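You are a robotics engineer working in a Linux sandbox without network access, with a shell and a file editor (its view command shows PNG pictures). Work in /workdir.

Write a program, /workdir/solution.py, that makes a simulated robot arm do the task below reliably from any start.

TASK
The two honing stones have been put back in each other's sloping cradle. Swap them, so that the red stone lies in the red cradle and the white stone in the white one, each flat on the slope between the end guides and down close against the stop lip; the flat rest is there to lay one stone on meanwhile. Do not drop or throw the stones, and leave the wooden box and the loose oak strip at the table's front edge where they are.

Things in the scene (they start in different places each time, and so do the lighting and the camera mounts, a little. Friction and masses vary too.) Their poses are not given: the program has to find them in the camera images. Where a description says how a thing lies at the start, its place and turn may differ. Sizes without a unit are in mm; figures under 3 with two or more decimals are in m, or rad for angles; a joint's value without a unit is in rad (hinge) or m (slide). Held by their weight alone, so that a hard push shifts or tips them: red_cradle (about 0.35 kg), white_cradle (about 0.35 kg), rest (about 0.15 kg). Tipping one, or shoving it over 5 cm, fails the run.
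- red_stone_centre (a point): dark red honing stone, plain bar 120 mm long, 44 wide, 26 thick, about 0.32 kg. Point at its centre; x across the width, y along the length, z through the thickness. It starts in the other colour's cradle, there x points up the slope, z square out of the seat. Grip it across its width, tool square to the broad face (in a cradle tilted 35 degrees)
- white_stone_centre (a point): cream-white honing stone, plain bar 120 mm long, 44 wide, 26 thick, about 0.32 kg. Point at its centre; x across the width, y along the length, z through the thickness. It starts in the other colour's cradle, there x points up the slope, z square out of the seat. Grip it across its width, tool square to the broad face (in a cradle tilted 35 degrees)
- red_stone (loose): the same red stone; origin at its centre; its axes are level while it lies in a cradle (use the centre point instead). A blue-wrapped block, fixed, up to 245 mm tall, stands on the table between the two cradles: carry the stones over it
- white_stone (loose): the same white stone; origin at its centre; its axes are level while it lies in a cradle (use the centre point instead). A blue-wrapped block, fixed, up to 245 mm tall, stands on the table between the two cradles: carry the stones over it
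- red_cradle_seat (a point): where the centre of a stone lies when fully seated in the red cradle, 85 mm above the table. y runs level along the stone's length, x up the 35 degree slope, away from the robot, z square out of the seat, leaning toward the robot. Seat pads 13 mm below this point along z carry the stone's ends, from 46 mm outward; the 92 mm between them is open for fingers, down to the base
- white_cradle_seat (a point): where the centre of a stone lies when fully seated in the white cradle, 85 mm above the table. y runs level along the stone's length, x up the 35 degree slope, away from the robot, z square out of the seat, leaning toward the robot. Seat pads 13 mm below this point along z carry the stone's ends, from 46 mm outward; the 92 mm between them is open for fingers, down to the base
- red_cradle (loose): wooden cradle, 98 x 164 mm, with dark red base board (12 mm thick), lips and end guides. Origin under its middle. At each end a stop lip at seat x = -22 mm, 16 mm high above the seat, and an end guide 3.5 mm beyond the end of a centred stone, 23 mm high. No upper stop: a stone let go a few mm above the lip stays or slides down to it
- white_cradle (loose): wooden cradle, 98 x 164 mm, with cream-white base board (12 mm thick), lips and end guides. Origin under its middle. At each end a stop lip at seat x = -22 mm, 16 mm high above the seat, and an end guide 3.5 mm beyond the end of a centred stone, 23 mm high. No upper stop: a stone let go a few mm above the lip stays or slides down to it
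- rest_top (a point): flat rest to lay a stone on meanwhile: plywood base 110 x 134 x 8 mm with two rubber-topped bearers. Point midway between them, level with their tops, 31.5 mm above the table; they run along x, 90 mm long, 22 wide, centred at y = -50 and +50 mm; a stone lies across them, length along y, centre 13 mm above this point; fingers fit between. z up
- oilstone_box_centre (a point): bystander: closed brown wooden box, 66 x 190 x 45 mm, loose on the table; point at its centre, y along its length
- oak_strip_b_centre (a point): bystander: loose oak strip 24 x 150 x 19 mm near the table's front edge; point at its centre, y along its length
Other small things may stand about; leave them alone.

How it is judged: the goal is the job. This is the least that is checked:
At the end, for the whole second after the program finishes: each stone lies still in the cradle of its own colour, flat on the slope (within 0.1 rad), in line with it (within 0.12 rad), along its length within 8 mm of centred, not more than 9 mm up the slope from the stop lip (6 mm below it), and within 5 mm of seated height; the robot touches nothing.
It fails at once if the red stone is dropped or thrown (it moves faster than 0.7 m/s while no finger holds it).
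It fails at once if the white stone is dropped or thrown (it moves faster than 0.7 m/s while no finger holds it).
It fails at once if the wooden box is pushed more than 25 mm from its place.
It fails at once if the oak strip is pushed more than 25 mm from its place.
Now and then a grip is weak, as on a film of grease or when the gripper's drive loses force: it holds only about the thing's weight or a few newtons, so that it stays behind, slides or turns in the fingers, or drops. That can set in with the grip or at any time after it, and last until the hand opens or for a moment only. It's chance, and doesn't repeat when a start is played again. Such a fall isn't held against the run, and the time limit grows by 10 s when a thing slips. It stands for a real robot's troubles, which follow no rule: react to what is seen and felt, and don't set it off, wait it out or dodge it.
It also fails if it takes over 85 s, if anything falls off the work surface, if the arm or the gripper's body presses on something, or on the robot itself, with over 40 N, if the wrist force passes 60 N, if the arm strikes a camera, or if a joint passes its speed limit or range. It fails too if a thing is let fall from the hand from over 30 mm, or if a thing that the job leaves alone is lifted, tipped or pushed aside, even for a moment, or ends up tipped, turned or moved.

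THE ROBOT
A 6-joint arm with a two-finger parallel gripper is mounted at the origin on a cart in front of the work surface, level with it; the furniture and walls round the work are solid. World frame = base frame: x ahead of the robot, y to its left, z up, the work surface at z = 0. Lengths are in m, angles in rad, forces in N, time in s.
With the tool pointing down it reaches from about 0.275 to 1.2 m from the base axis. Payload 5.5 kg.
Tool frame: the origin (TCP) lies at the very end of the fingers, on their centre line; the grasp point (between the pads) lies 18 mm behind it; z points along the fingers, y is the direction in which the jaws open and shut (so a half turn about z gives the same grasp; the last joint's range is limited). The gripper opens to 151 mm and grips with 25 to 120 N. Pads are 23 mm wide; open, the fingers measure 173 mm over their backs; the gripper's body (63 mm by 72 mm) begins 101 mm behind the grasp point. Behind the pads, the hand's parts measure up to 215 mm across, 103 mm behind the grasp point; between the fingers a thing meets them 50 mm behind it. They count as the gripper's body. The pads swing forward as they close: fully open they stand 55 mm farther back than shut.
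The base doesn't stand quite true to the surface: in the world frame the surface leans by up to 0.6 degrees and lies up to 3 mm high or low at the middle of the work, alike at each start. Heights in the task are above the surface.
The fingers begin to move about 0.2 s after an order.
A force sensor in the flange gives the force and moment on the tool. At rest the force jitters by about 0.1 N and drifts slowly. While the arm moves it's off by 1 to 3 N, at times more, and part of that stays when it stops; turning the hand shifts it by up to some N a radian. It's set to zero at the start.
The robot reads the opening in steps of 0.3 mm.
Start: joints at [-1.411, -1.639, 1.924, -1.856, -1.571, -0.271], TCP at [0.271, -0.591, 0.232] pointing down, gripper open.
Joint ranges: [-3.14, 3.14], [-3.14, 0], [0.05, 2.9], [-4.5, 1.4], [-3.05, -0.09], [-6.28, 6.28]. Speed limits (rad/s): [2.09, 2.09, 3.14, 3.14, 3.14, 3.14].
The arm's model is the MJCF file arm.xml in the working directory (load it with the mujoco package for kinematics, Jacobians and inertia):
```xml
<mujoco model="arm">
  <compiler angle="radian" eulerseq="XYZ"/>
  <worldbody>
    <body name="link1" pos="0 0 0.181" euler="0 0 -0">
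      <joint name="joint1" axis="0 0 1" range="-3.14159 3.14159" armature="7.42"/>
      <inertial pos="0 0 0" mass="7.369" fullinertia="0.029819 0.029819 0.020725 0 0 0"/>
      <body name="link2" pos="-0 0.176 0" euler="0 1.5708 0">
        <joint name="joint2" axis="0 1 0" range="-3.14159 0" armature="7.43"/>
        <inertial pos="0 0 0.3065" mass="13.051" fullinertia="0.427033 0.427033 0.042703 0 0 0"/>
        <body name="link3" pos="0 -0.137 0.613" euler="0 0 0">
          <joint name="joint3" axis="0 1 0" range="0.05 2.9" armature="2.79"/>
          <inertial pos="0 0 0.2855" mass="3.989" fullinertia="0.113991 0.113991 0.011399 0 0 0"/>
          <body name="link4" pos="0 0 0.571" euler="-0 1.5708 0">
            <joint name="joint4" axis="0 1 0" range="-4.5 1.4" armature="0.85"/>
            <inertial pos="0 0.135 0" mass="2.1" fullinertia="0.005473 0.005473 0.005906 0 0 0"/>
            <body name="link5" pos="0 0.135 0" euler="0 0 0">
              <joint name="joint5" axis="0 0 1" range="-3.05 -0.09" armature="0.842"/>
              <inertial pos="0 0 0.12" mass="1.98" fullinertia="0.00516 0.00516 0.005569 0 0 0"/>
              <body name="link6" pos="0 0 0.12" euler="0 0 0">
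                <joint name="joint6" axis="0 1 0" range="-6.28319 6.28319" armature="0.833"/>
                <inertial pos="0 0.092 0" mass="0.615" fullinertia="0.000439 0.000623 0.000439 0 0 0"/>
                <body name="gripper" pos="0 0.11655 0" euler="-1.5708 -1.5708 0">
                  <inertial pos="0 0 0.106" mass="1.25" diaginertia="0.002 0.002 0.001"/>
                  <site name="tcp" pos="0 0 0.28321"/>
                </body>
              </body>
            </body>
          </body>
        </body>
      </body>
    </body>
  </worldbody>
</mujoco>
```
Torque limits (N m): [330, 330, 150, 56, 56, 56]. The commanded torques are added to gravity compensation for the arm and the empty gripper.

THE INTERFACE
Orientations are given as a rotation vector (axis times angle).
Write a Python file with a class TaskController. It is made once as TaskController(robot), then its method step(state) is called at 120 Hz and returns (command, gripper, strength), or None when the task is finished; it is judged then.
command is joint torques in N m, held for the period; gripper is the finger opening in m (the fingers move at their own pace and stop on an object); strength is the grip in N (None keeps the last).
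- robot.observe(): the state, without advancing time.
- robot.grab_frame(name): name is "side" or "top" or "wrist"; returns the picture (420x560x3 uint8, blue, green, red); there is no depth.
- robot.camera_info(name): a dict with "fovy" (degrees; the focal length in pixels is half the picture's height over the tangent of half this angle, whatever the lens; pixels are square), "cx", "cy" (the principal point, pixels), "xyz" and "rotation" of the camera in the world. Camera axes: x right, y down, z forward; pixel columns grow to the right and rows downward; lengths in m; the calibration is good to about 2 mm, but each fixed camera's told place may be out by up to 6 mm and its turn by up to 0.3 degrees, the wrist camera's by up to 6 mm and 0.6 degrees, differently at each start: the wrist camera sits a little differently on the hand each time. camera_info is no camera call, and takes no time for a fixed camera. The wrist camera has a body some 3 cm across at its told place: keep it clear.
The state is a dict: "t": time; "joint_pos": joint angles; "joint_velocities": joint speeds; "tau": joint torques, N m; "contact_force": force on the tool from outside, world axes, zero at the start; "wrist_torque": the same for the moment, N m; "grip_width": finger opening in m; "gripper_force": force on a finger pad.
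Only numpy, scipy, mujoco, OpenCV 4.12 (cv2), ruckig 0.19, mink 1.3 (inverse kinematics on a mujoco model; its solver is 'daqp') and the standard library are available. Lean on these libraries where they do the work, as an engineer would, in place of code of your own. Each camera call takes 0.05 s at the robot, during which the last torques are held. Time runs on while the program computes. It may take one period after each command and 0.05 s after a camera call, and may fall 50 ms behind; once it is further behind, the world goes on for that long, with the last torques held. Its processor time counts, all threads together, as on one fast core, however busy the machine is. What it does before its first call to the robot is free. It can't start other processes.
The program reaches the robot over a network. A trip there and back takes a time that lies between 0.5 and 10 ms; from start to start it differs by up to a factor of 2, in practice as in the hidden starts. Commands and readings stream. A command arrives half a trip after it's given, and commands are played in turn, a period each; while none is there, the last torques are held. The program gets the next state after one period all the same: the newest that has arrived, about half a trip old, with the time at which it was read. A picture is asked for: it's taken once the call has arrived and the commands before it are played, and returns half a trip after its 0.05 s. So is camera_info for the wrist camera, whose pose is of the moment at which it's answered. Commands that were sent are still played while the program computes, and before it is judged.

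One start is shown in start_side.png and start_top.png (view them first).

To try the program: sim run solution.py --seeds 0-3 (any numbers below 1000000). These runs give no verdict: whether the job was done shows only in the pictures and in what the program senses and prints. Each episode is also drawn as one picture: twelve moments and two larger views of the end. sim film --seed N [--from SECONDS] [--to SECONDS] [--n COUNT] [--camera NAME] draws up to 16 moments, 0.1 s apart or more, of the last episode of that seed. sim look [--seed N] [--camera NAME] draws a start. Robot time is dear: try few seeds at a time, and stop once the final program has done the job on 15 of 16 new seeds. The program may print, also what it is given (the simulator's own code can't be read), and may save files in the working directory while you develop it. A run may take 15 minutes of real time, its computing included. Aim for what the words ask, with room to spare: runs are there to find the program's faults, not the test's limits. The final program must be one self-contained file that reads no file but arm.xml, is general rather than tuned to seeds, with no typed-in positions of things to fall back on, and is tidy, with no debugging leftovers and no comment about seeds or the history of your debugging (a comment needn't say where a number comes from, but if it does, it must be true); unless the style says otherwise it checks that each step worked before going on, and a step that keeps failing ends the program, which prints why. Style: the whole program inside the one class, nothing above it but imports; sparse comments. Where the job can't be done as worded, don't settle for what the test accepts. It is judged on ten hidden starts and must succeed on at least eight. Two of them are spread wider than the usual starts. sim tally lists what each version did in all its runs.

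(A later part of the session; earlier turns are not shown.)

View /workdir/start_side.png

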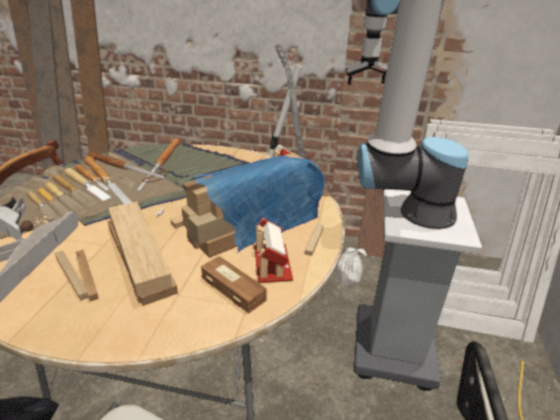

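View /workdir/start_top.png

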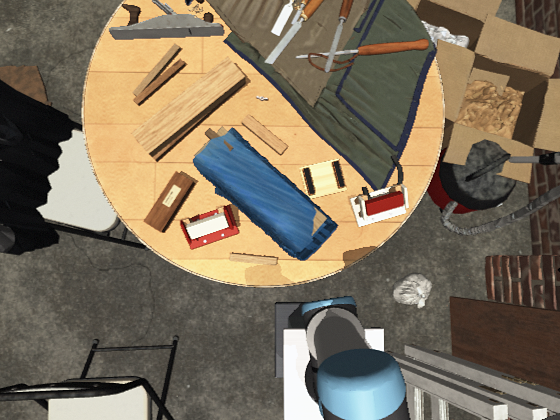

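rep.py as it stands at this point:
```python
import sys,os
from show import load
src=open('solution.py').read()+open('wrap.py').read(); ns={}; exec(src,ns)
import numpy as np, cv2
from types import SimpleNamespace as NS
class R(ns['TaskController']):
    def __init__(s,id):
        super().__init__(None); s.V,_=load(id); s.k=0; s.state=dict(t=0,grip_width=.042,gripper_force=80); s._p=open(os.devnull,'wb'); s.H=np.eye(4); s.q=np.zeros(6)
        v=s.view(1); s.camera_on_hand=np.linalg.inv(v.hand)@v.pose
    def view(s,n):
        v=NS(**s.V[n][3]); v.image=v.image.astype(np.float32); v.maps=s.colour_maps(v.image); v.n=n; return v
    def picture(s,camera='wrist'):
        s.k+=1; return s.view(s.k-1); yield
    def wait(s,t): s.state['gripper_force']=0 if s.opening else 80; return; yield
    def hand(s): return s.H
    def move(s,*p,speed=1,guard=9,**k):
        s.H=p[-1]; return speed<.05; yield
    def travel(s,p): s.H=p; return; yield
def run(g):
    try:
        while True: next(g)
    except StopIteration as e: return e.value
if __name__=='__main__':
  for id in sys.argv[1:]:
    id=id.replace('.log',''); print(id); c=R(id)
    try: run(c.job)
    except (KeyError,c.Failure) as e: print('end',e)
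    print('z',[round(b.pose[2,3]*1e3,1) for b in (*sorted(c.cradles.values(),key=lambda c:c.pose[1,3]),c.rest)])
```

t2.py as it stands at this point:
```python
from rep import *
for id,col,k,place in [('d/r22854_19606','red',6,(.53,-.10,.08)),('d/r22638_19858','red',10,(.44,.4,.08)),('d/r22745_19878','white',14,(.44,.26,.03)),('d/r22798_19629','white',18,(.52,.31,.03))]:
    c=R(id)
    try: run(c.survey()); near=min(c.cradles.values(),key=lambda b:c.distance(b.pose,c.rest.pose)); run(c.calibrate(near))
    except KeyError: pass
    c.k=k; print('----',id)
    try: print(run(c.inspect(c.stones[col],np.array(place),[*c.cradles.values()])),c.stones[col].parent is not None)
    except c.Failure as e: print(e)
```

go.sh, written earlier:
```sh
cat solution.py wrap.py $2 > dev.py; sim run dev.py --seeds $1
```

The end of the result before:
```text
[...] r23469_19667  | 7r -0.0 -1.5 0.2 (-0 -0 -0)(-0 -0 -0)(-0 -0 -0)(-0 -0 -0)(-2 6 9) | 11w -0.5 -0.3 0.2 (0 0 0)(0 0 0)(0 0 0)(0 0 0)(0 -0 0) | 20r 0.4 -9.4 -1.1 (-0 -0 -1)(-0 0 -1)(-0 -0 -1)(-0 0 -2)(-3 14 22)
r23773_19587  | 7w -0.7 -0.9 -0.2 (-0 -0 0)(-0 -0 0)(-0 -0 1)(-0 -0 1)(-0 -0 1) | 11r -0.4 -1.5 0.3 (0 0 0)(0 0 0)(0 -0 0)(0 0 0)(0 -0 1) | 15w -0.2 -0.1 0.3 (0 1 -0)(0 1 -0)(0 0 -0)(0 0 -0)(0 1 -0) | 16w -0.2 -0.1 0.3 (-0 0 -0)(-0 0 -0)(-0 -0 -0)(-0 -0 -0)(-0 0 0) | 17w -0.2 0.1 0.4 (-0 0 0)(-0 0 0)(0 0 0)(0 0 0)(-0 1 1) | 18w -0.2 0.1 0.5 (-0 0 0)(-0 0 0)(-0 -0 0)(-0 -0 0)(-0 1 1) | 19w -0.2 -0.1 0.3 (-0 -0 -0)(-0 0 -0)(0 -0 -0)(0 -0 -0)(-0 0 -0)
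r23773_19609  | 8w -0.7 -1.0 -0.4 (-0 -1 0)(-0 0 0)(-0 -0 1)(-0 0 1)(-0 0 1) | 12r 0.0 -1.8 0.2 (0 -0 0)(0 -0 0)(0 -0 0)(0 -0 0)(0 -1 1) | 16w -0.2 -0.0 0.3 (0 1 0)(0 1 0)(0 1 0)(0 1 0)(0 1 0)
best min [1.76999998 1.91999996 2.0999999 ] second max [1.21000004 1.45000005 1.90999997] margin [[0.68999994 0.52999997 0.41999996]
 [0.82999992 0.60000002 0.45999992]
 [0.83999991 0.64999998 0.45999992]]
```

```bash
cd /workdir; python rep.py d/r221*.log d/r22[23]*.log d/r23333_19{640,759}.log > out2.txt; for k in "rest" "white cradle" "red cradle" "white" "red" "white@hand" "red@hand"; do echo "$k: $(grep -o "| $k [0-9.]\+" out2.txt | awk '{print $NF}' | sort | head -4 | xargs)"; done; grep ^z out2.txt | sed 's/np.float64//g' | xargs; grep -c both out2.txt; grep "stone:" out2.txt; python t2.py | grep -v "v[234] \|mount\|LOOSE"
cat > x.py <<'E'
_B2=TaskController
class TaskController(_B2):
    sign=1
    def set_down(s,stone,seat,support,**k):
        if support is not s.rest and not k: seat=seat@s.frame((0,.0045*s.sign,0)); s.sign=-1
        t=s.state['t']; yield from super().set_down(stone,seat,support,**k); print('set_down',round(s.state['t']-t,1))
E
sh go.sh 125 x.py | cut -c1-170
```

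```text
rest: 0.80 0.89 0.93 0.94
white cradle: 0.65 0.71 0.74 0.78
red cradle: 0.82 0.87 0.88 0.88
white: 0.89 0.89 0.89 0.89
red: 0.89 0.89 0.89 0.89
white@hand: 0.72 0.74 0.76 0.79
red@hand: 0.97 0.98 0.98 0.98
z [(85.4), (85.0), (31.4)] z [(85.4), (89.2), (31.6)] z [(84.7), (89.1), (31.7)] z [(85.5), (89.7), (31.6)] z [(85.1), (88.3), (31.1)] z [(85.1), (89.2), (31.2)] z [(85.8), (89.1), (31.6)] z [(87.0), (89.9), (32.1)] z [(86.1), (89.5), (32.2)] z [(84.9), (88.9), (31.9)] z [(84.5), (88.0), (30.5)] z [(85.2), (89.6), (32.0)] z [(85.5), (89.0), (32.7)] z [(85.8), (90.8), (32.3)] z [(87.0), (89.0), (31.2)] z [(83.6), (88.5), (31.9)]
11
---- d/r22854_19606
0.0+0.00 v7 | white cradle 0.92 [ 2.  -0.7  0. ] [-0. -0.  0.]
0.0+0.00 v7 | red 0.99 [-0.8  1.3 -0. ] [0.  0.  0.1]
True True
---- d/r22638_19858
0.0+0.00 v11 | white cradle 0.86 [10.   2.5  0. ] [ 0.  -0.  -1.7]
0.0+0.00 v11 | red 0.44 [-13.2   2.4   0. ] [ 0.   0.  -0.1]
True False
---- d/r22745_19878
0.0+0.00 v15 | red cradle 0.90 [ 6.7 18.9  0. ] [ 0.  -0.  -2.7]
0.0+0.00 v15 | white 0.04 [-4.5  0.1  0. ] [-0.   0.  -1.3]
the white stone has landed on an edge or end, where it can't be gripped
---- d/r22798_19629
0.0+0.00 v19 | white cradle 0.11 [-4.4  6.   0. ] [0.  0.  0.6]
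0.0+0.00 v19 | white 0.00 [0. 0. 0.] [ 0. -0.  0.]
False False
seed 125: ran (55.58 s, 1.14 s of it while the program computed)
  peaks (forces smoothed over 0.04 s; joint_speed as a share of its limit): {'wrist_N': 14.6, 'joint_speed': 0.38}
  printed:
    d/r24089_19587
    9.0+0.17 v2 | rest 0.96 [4.9 2.2 1.1] [-0.1 -0.   0.2]
    9.2+0.17 v3 | red cradle 0.87 [ 6.7  6.7 -0.4] [ 0.5 -0.1 -2.3] | white 0.95 [-0.6 -0.   0.1] [-0. -0. -0.]
    9.3+0.22 v4 | red cradle 0.84 [-0.7 -1.3 -0.2] [ 0.  -0.1  0.1] | white 0.97 [ 0.  -0.1  0.3] [ 0.  0. -0.] | rest 0.97 [ 0.3 -1.1 -0.8] [-0.1  0.   0.2]
    mount [-2.   0.2  0.1  3.1  3.9 -1.9  1.5]
    10.3+0.17 v5 | white 1.00 [ 0.2 -0.   0.2] [ 0.   0.  -0.1] | red cradle 0.86 [ 0.1 -0.  -0.4] [-0. -0.  0.]
    14.3+0.17 v6 | white@hand 0.89 [-0.1 -0.5 -0.2] [-0.5  0.  -0. ]
    14.5+0.17 v6 | white@hand 0.89 [-0.  -0.5 -0.2] [-0.6  0.  -0. ]
    16.8+0.17 v7 | white@hand 0.95 [-0.1 -0.7 -0.8] [-0.1  0.  -0. ]
    17.0+0.17 v7 | rest 1.00 [0.1 0.2 0. ] [-0. -0. -0.]
    set_down 4.0
    21.4+0.17 v8 | white 0.95 [ 0.2  0.2 -0. ] [ 0. -0.  0.] | rest 1.00 [ 0.2 -0.  -0. ] [-0. -0. -0.]
    25.2+0.17 v9 | red 1.00 [-0.1  1.4 -0. ] [0. 0. 0.] | white cradle 0.93 [ 5.3 -0.6  4.1] [ 0.5 -0.  -4.3]
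    29.2+0.17 v10 | red@hand 1.00 [ 0.  -0.5 -1.2] [ 0.3 -0.   0. ]
    33.7+0.17 v11 | red@hand 1.00 [ 0.  -0.4 -1.4] [ 0.3 -0.   0. ]
    33.8+0.17 v11 | red cradle 0.87 [ 1.3 -0.2 -0. ] [-0.  -0.  -0.1]
    set_down 4.2
    38.3+0.17 v12 | red 0.93 [ 0.   3.8 -0. ] [-0.   0.  -0.1] | red cradle 0.86 [ 0.3 -0.1  0. ] [-0.  0.  0.]
    40.7+0.17 v13 | white 0.95 [ 0.2  0.2 -0. ] [ 0.  -0.   0.1] | rest 1.00 [0.  0.  0.3] [-0.  -0.1 -0.1]
    44.7+0.17 v14 | white@hand 0.95 [-0.2 -0.3 -0.5] [ 0.4 -0.   0.1]
    48.5+0.17 v15 | white@hand 1.00 [-0.2 -0.2  0. ] [ 0.3 -0.   0.1]
    48.7+0.17 v15 | white cradle 0.95 [ 1.5 -0.  -0. ] [ 0. -0. -0.]
    set_down 5.0
    54.1+0.17 v16 | white 0.89 [-0.2 -0.7 -0. ] [-0.   0.  -0.1] | white cradle 0.96 [ 1.4 -0.   0. ] [0.  0.  0.6]
    both stones are seated in their own cradles
seed 125 drawn, picture: /workdir/pics/film_34_125.png
1 run
```

```bash
cd /workdir; awk 'length>120' solution.py; md5sum solution.py; sim run solution.py --seeds 5000-5007 | tee f1.txt
```

```text
ec32f398793c41ce9482fa51ff030577  solution.py
seed 5000: ran (53.68 s, 1.25 s of it while the program computed)
  peaks (forces smoothed over 0.04 s; joint_speed as a share of its limit): {'wrist_N': 11.89, 'joint_speed': 0.45}
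  printed:
    both stones are seated in their own cradles
seed 5001: ran (54.48 s, 1.18 s of it while the program computed)
  peaks (forces smoothed over 0.04 s; joint_speed as a share of its limit): {'wrist_N': 11.79, 'joint_speed': 0.38}
  printed:
    both stones are seated in their own cradles
seed 5002: ran (56.25 s, 1.44 s of it while the program computed)
  peaks (forces smoothed over 0.04 s; joint_speed as a share of its limit): {'wrist_N': 14.8, 'joint_speed': 0.54}
  printed:
    both stones are seated in their own cradles
seed 5003: ran (68.52 s, 2.28 s of it while the program computed)
  peaks (forces smoothed over 0.04 s; joint_speed as a share of its limit): {'wrist_N': 14.86, 'joint_speed': 0.52}
  printed:
    50.8 s, white stone: put back for a fresh grip
    both stones are seated in their own cradles
seed 5004: ran (53.55 s, 1.19 s of it while the program computed)
  peaks (forces smoothed over 0.04 s; joint_speed as a share of its limit): {'wrist_N': 12.06, 'joint_speed': 0.45}
  printed:
    both stones are seated in their own cradles
seed 5005: ran (54.38 s, 1.24 s of it while the program computed)
  peaks (forces smoothed over 0.04 s; joint_speed as a share of its limit): {'wrist_N': 10.12, 'joint_speed': 0.44}
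  printed:
    both stones are seated in their own cradles
seed 5006: ran (61.88 s, 1.59 s of it while the program computed)
  peaks (forces smoothed over 0.04 s; joint_speed as a share of its limit): {'wrist_N': 12.78, 'joint_speed': 0.54}
  printed:
    46.6 s, white stone: put back for a fresh grip
    both stones are seated in their own cradles
seed 5007: ran (53.58 s, 1.29 s of it while the program computed)
  peaks (forces smoothed over 0.04 s; joint_speed as a share of its limit): {'wrist_N': 12.96, 'joint_speed': 0.4}
  printed:
    both stones are seated in their own cradles
seed 5000 drawn, picture: /workdir/pics/film_42_5000.png
seed 5001 drawn, picture: /workdir/pics/film_42_5001.png
seed 5002 drawn, picture: /workdir/pics/film_42_5002.png
seed 5003 drawn, picture: /workdir/pics/film_42_5003.png
seed 5004 drawn, picture: /workdir/pics/film_42_5004.png
seed 5005 drawn, picture: /workdir/pics/film_42_5005.png
seed 5006 drawn, picture: /workdir/pics/film_42_5006.png
seed 5007 drawn, picture: /workdir/pics/film_42_5007.png
8 run
```

```bash
cd /workdir; sim run solution.py --seeds 5008-5015 | tee f2.txt | grep -v drawn
cat > ends.py <<'E'
import cv2,glob,numpy as np
W=[];T=[]
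for s in range(5000,5016):
    im=cv2.imread(sorted(glob.glob(f'pics/film_*_{s}.png'))[-1]); w=im[675:,:600]; t=im[675:,600:]
    a=np.hstack([w[60:340,170:420],cv2.resize(t[140:310,170:470],(494,280),interpolation=cv2.INTER_CUBIC)]).copy(); cv2.putText(a,str(s),(5,20),0,.7,(0,255,0),2); W.append(a)
for k,f in ((0,'m.png'),(8,'m2.png')): cv2.imwrite(f,np.vstack([np.hstack(W[k+r:k+r+2]) for r in range(0,8,2)]))
E
python ends.py
```

View /workdir/m.png

View /workdir/m2.png

```text
seed 5008: ran (59.68 s, 1.24 s of it while the program computed)
  peaks (forces smoothed over 0.04 s; joint_speed as a share of its limit): {'wrist_N': 13.65, 'joint_speed': 0.55}
  printed:
    both stones are seated in their own cradles
seed 5009: ran (53.34 s, 1.27 s of it while the program computed)
  peaks (forces smoothed over 0.04 s; joint_speed as a share of its limit): {'wrist_N': 11.9, 'joint_speed': 0.48}
  printed:
    both stones are seated in their own cradles
seed 5010: ran (54.85 s, 1.28 s of it while the program computed)
  peaks (forces smoothed over 0.04 s; joint_speed as a share of its limit): {'wrist_N': 13.62, 'joint_speed': 0.56}
  printed:
    both stones are seated in their own cradles
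seed 5011: ran (55.02 s, 1.2 s of it while the program computed)
  peaks (forces smoothed over 0.04 s; joint_speed as a share of its limit): {'wrist_N': 11.62, 'joint_speed': 0.56}
  printed:
    both stones are seated in their own cradles
seed 5012: ran (54.78 s, 1.18 s of it while the program computed)
  peaks (forces smoothed over 0.04 s; joint_speed as a share of its limit): {'wrist_N': 13.12, 'joint_speed': 0.38}
  printed:
    both stones are seated in their own cradles
seed 5013: ran (54.09 s, 1.22 s of it while the program computed)
  peaks (forces smoothed over 0.04 s; joint_speed as a share of its limit): {'wrist_N': 13.42, 'joint_speed': 0.49}
  printed:
    both stones are seated in their own cradles
seed 5014: ran (53.68 s, 1.19 s of it while the program computed)
  peaks (forces smoothed over 0.04 s; joint_speed as a share of its limit): {'wrist_N': 13.8, 'joint_speed': 0.54}
  printed:
    both stones are seated in their own cradles
seed 5015: ran (53.81 s, 1.23 s of it while the program computed)
  peaks (forces smoothed over 0.04 s; joint_speed as a share of its limit): {'wrist_N': 12.72, 'joint_speed': 0.38}
  printed:
    both stones are seated in their own cradles
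8 run
```

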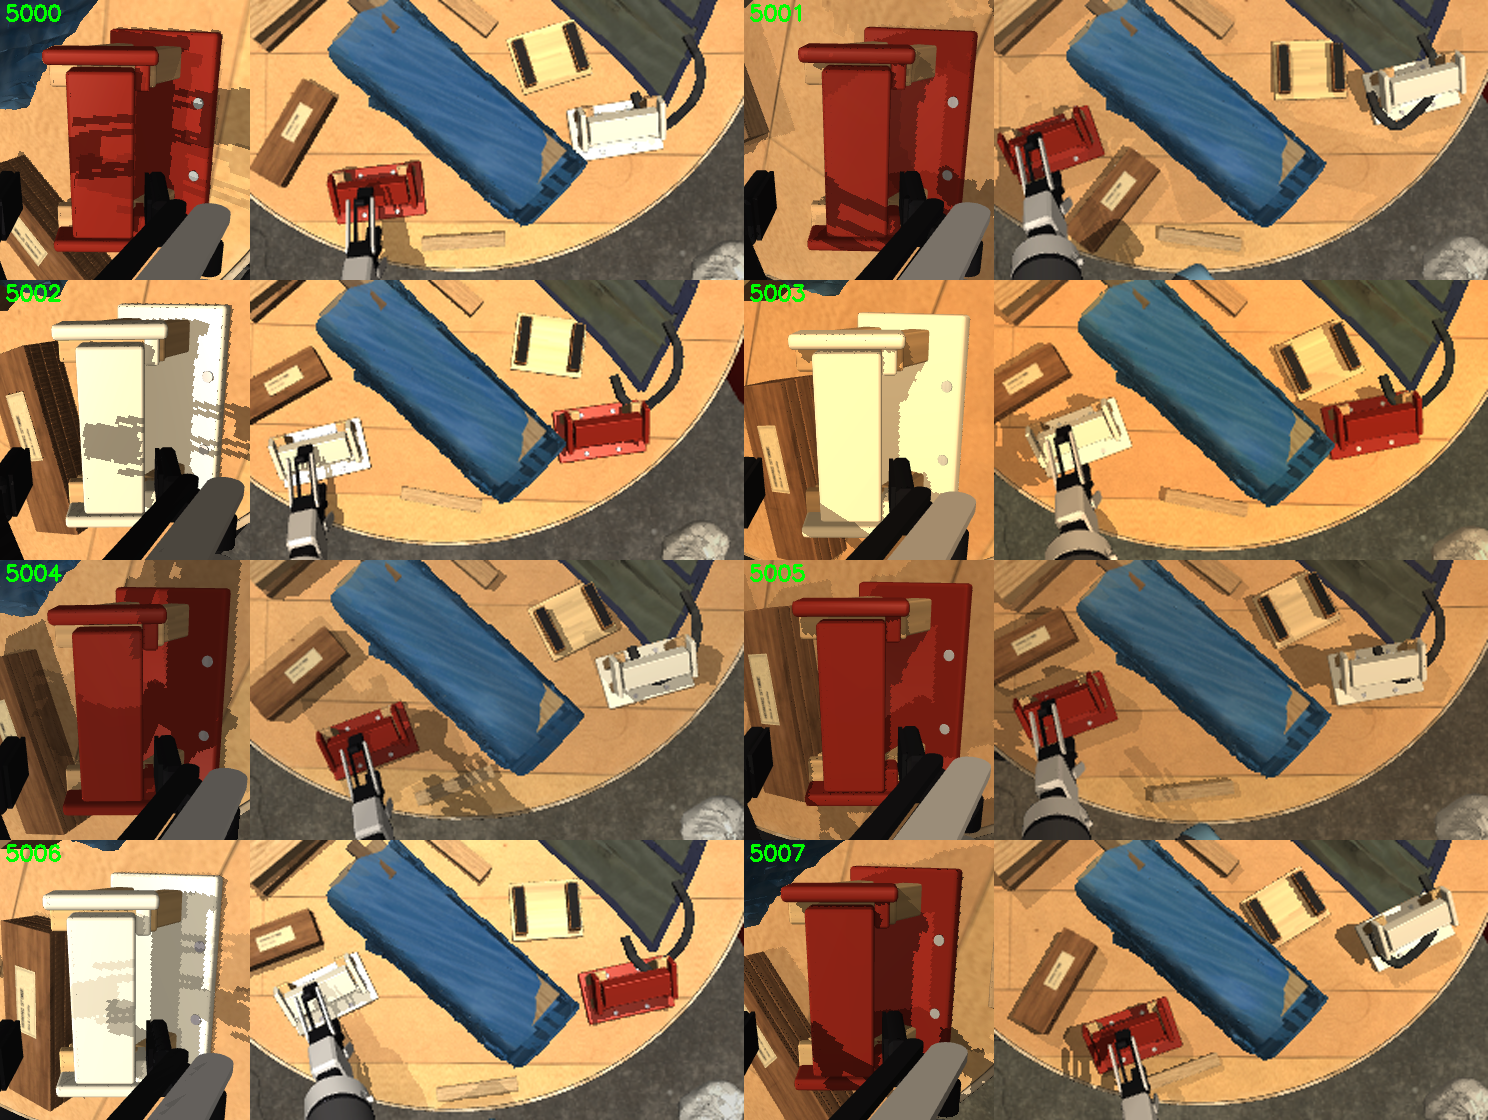

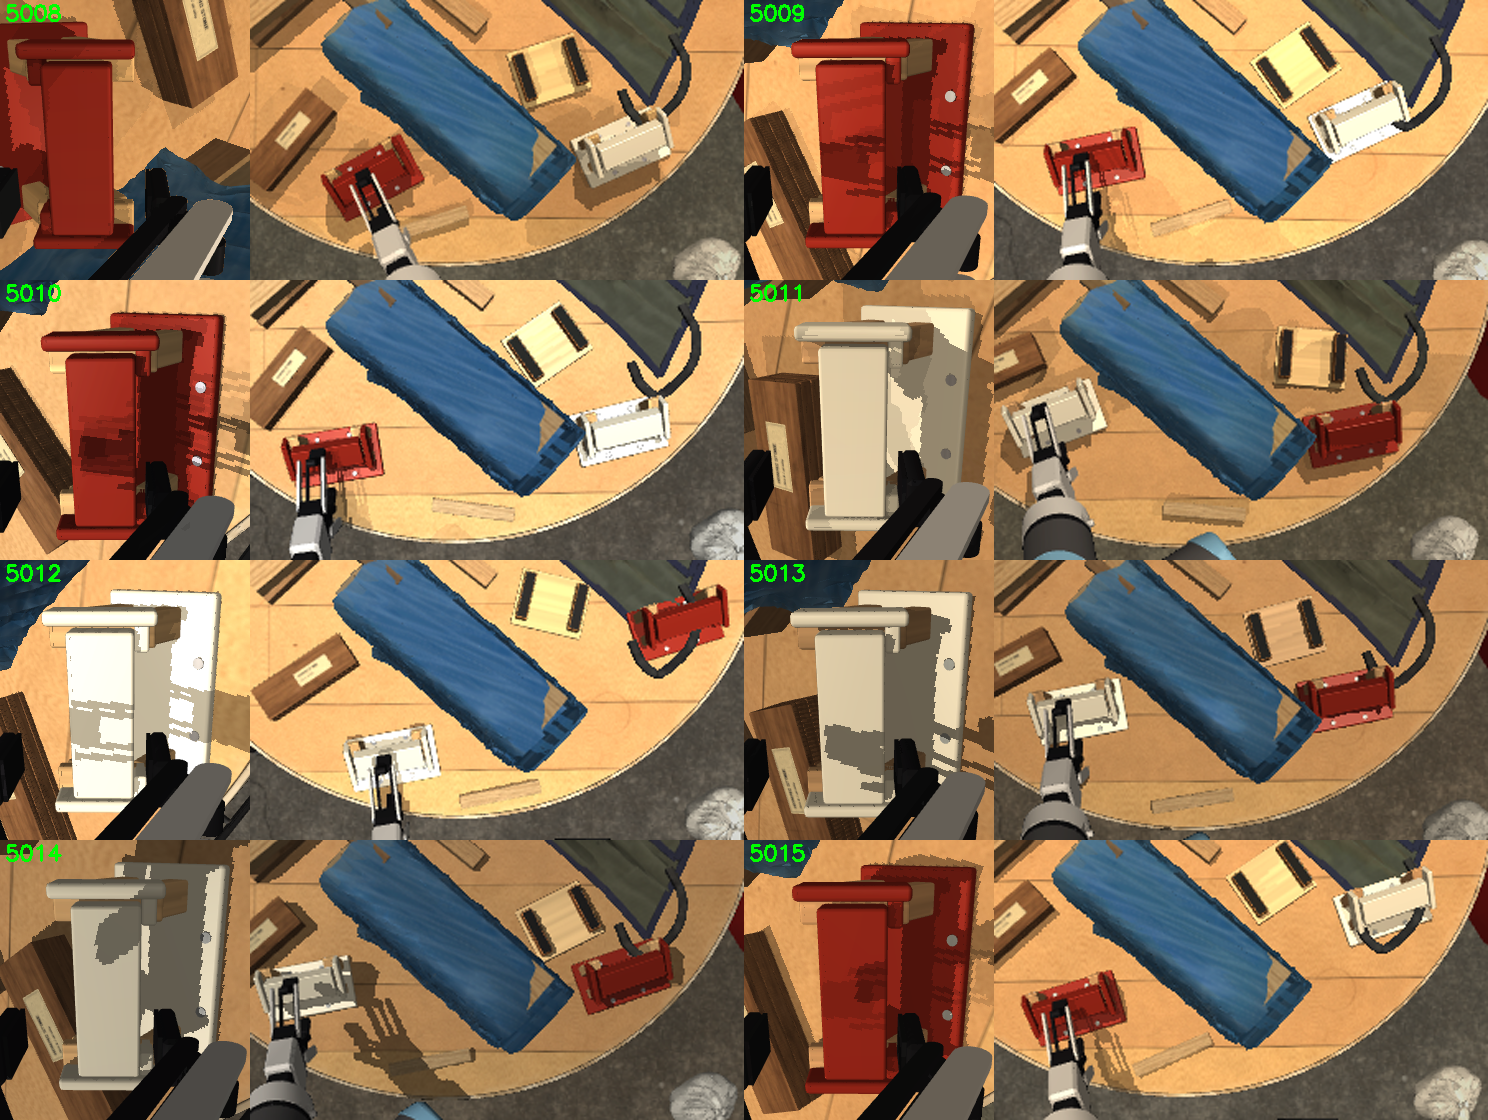

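```bash
cd /workdir; a=$(sim film --seed 5003 --from 40 --to 58 --n 16 --camera wrist | sed 's/picture: //'); b=$(sim film --seed 5006 --from 41 --to 48 --n 8 --camera wrist | sed 's/picture: //')
for s in $(seq 5000 5015); do sim film --seed $s --from 0 --to 99 --n 2 --camera top | sed 's/picture: //'; done > se.txt
python - $a $b <<'E'
import cv2,sys,numpy as np
cv2.imwrite('m.png',np.vstack([cv2.imread(f) for f in sys.argv[1:]]))
O=[]
for f in open('se.txt').read().split():
    im=cv2.imread(f); h,w=im.shape[:2]; w=h*4//3; a,b=im[:,:w],im[:,w:2*w]
    d=np.clip(cv2.absdiff(a,b).astype(int)*3,0,255).astype(np.uint8); O.append(cv2.resize(d[int(h*.2):int(h*.72),int(w*.2):int(w*.82)],(400,250)))
print(im.shape); cv2.imwrite('m2.png',np.vstack([np.hstack(O[r:r+4]) for r in range(0,16,4)]))
E
sim tally | tail -8; md5sum solution.py
```

View /workdir/m.png

View /workdir/m2.png

```text
(450, 1200, 3)
version 12, dev.py: 1 runs, on seeds 22; peak wrist force 7 N, highest fall 0 mm, largest shift of a thing to be left alone 0 mm
version 13, p2.py: 1 runs, on seeds 0; peak wrist force 61 N, highest fall 0 mm, largest shift of a thing to be left alone 0 mm
version 14, dev.py: 4 runs, on seeds 116-117,120,125; peak wrist force 19 N, highest fall 0 mm, largest shift of a thing to be left alone 3 mm
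version 15, dev.py: 1 runs, on seeds 111; peak wrist force 25 N, highest fall 53 mm, largest shift of a thing to be left alone 1 mm
version 16, dev.py: 1 runs, on seeds 114; peak wrist force 13 N, highest fall 116 mm, largest shift of a thing to be left alone 1 mm
version 17, dev.py: 2 runs, on seeds 125,137; peak wrist force 14 N, highest fall 0 mm, largest shift of a thing to be left alone 1 mm
version 18, dev.py: 1 runs, on seeds 125; peak wrist force 15 N, highest fall 0 mm, largest shift of a thing to be left alone 1 mm
version 19, solution.py as it stands: 16 runs, on seeds 5000-5015; peak wrist force 15 N, highest fall 0 mm, largest shift of a thing to be left alone 2 mm
ec32f398793c41ce9482fa51ff030577  solution.py
```

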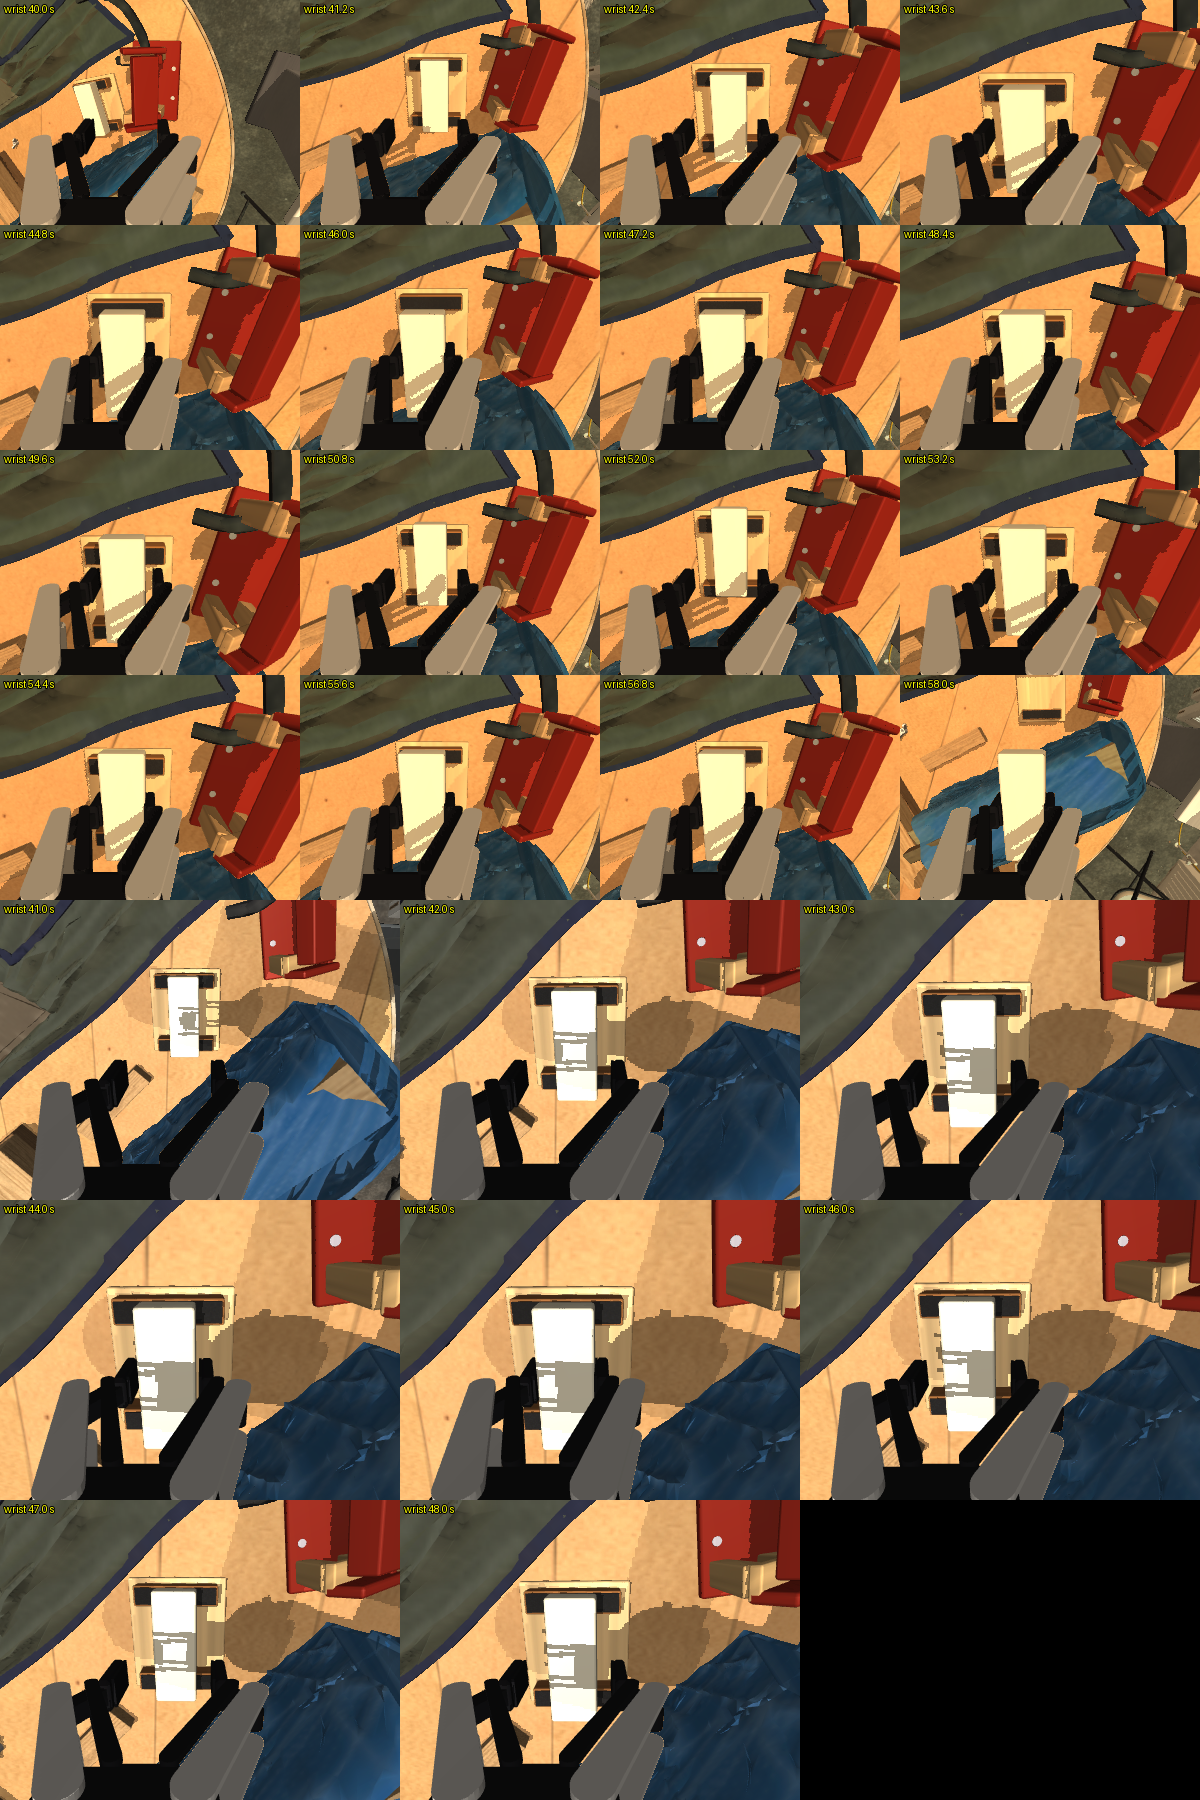

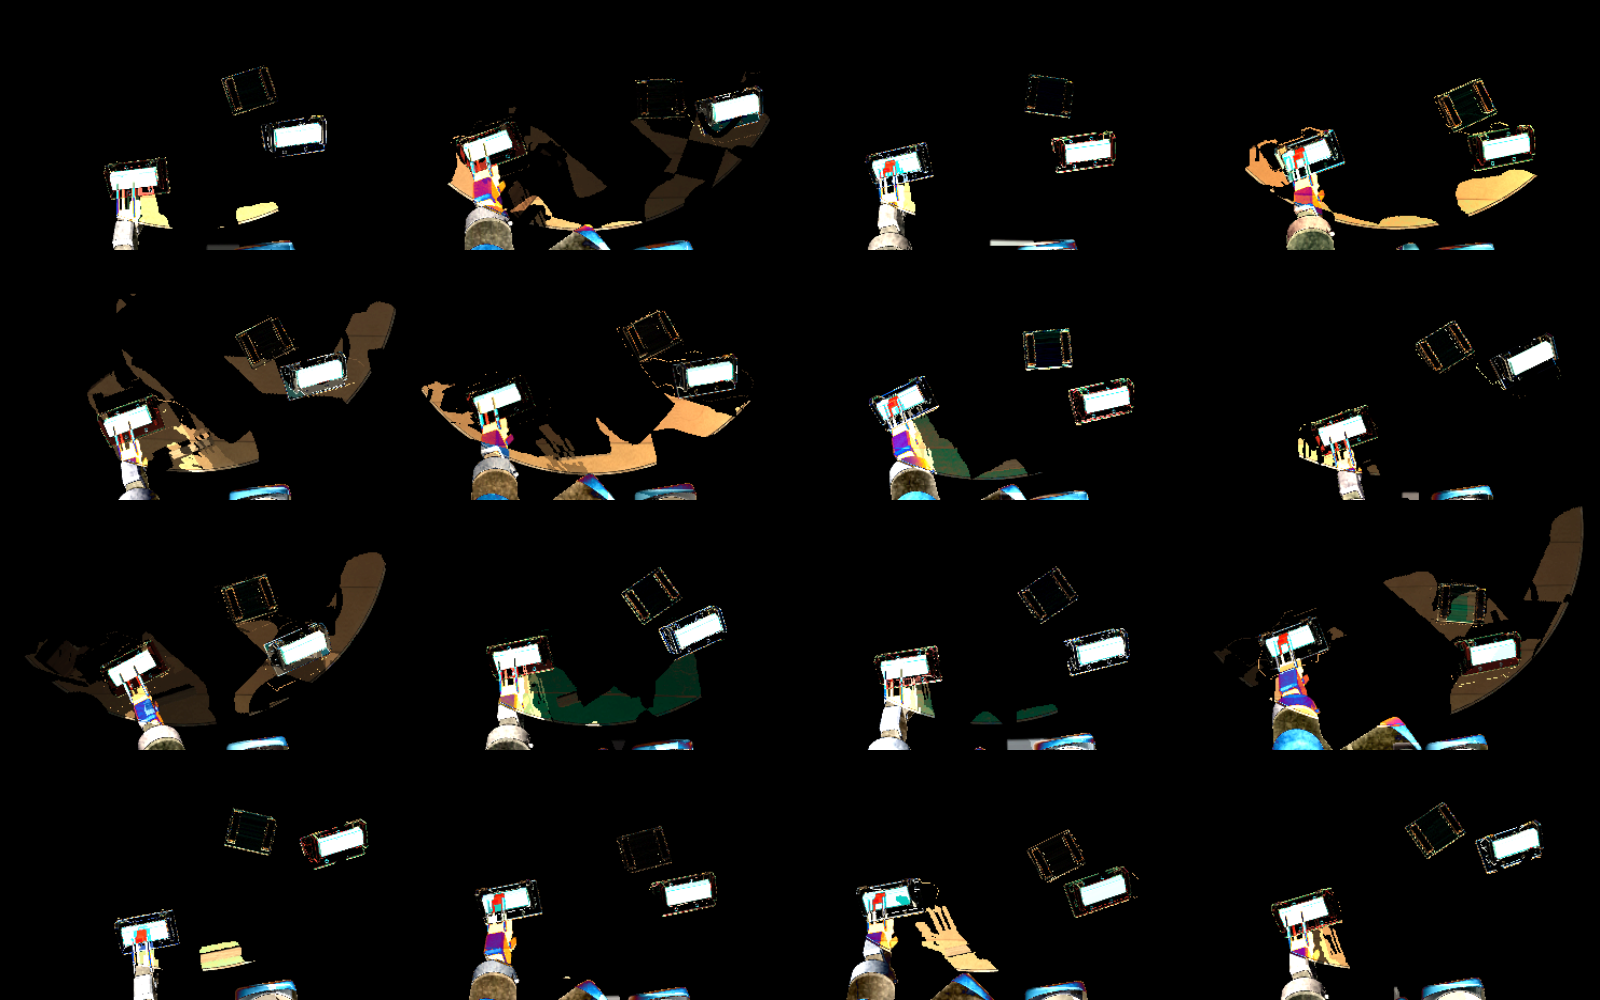

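```bash
cd /workdir; mkdir -p scratch; for f in *.py *.txt *.sh a.png b.png m.png m2.png d; do [ "$f" = solution.py ] || mv "$f" scratch/; done; rm -rf __pycache__; ls; md5sum solution.py
```

```text
arm.xml
pics
scratch
solution.py
start_side.png
start_top.png
ec32f398793c41ce9482fa51ff030577  solution.py
```

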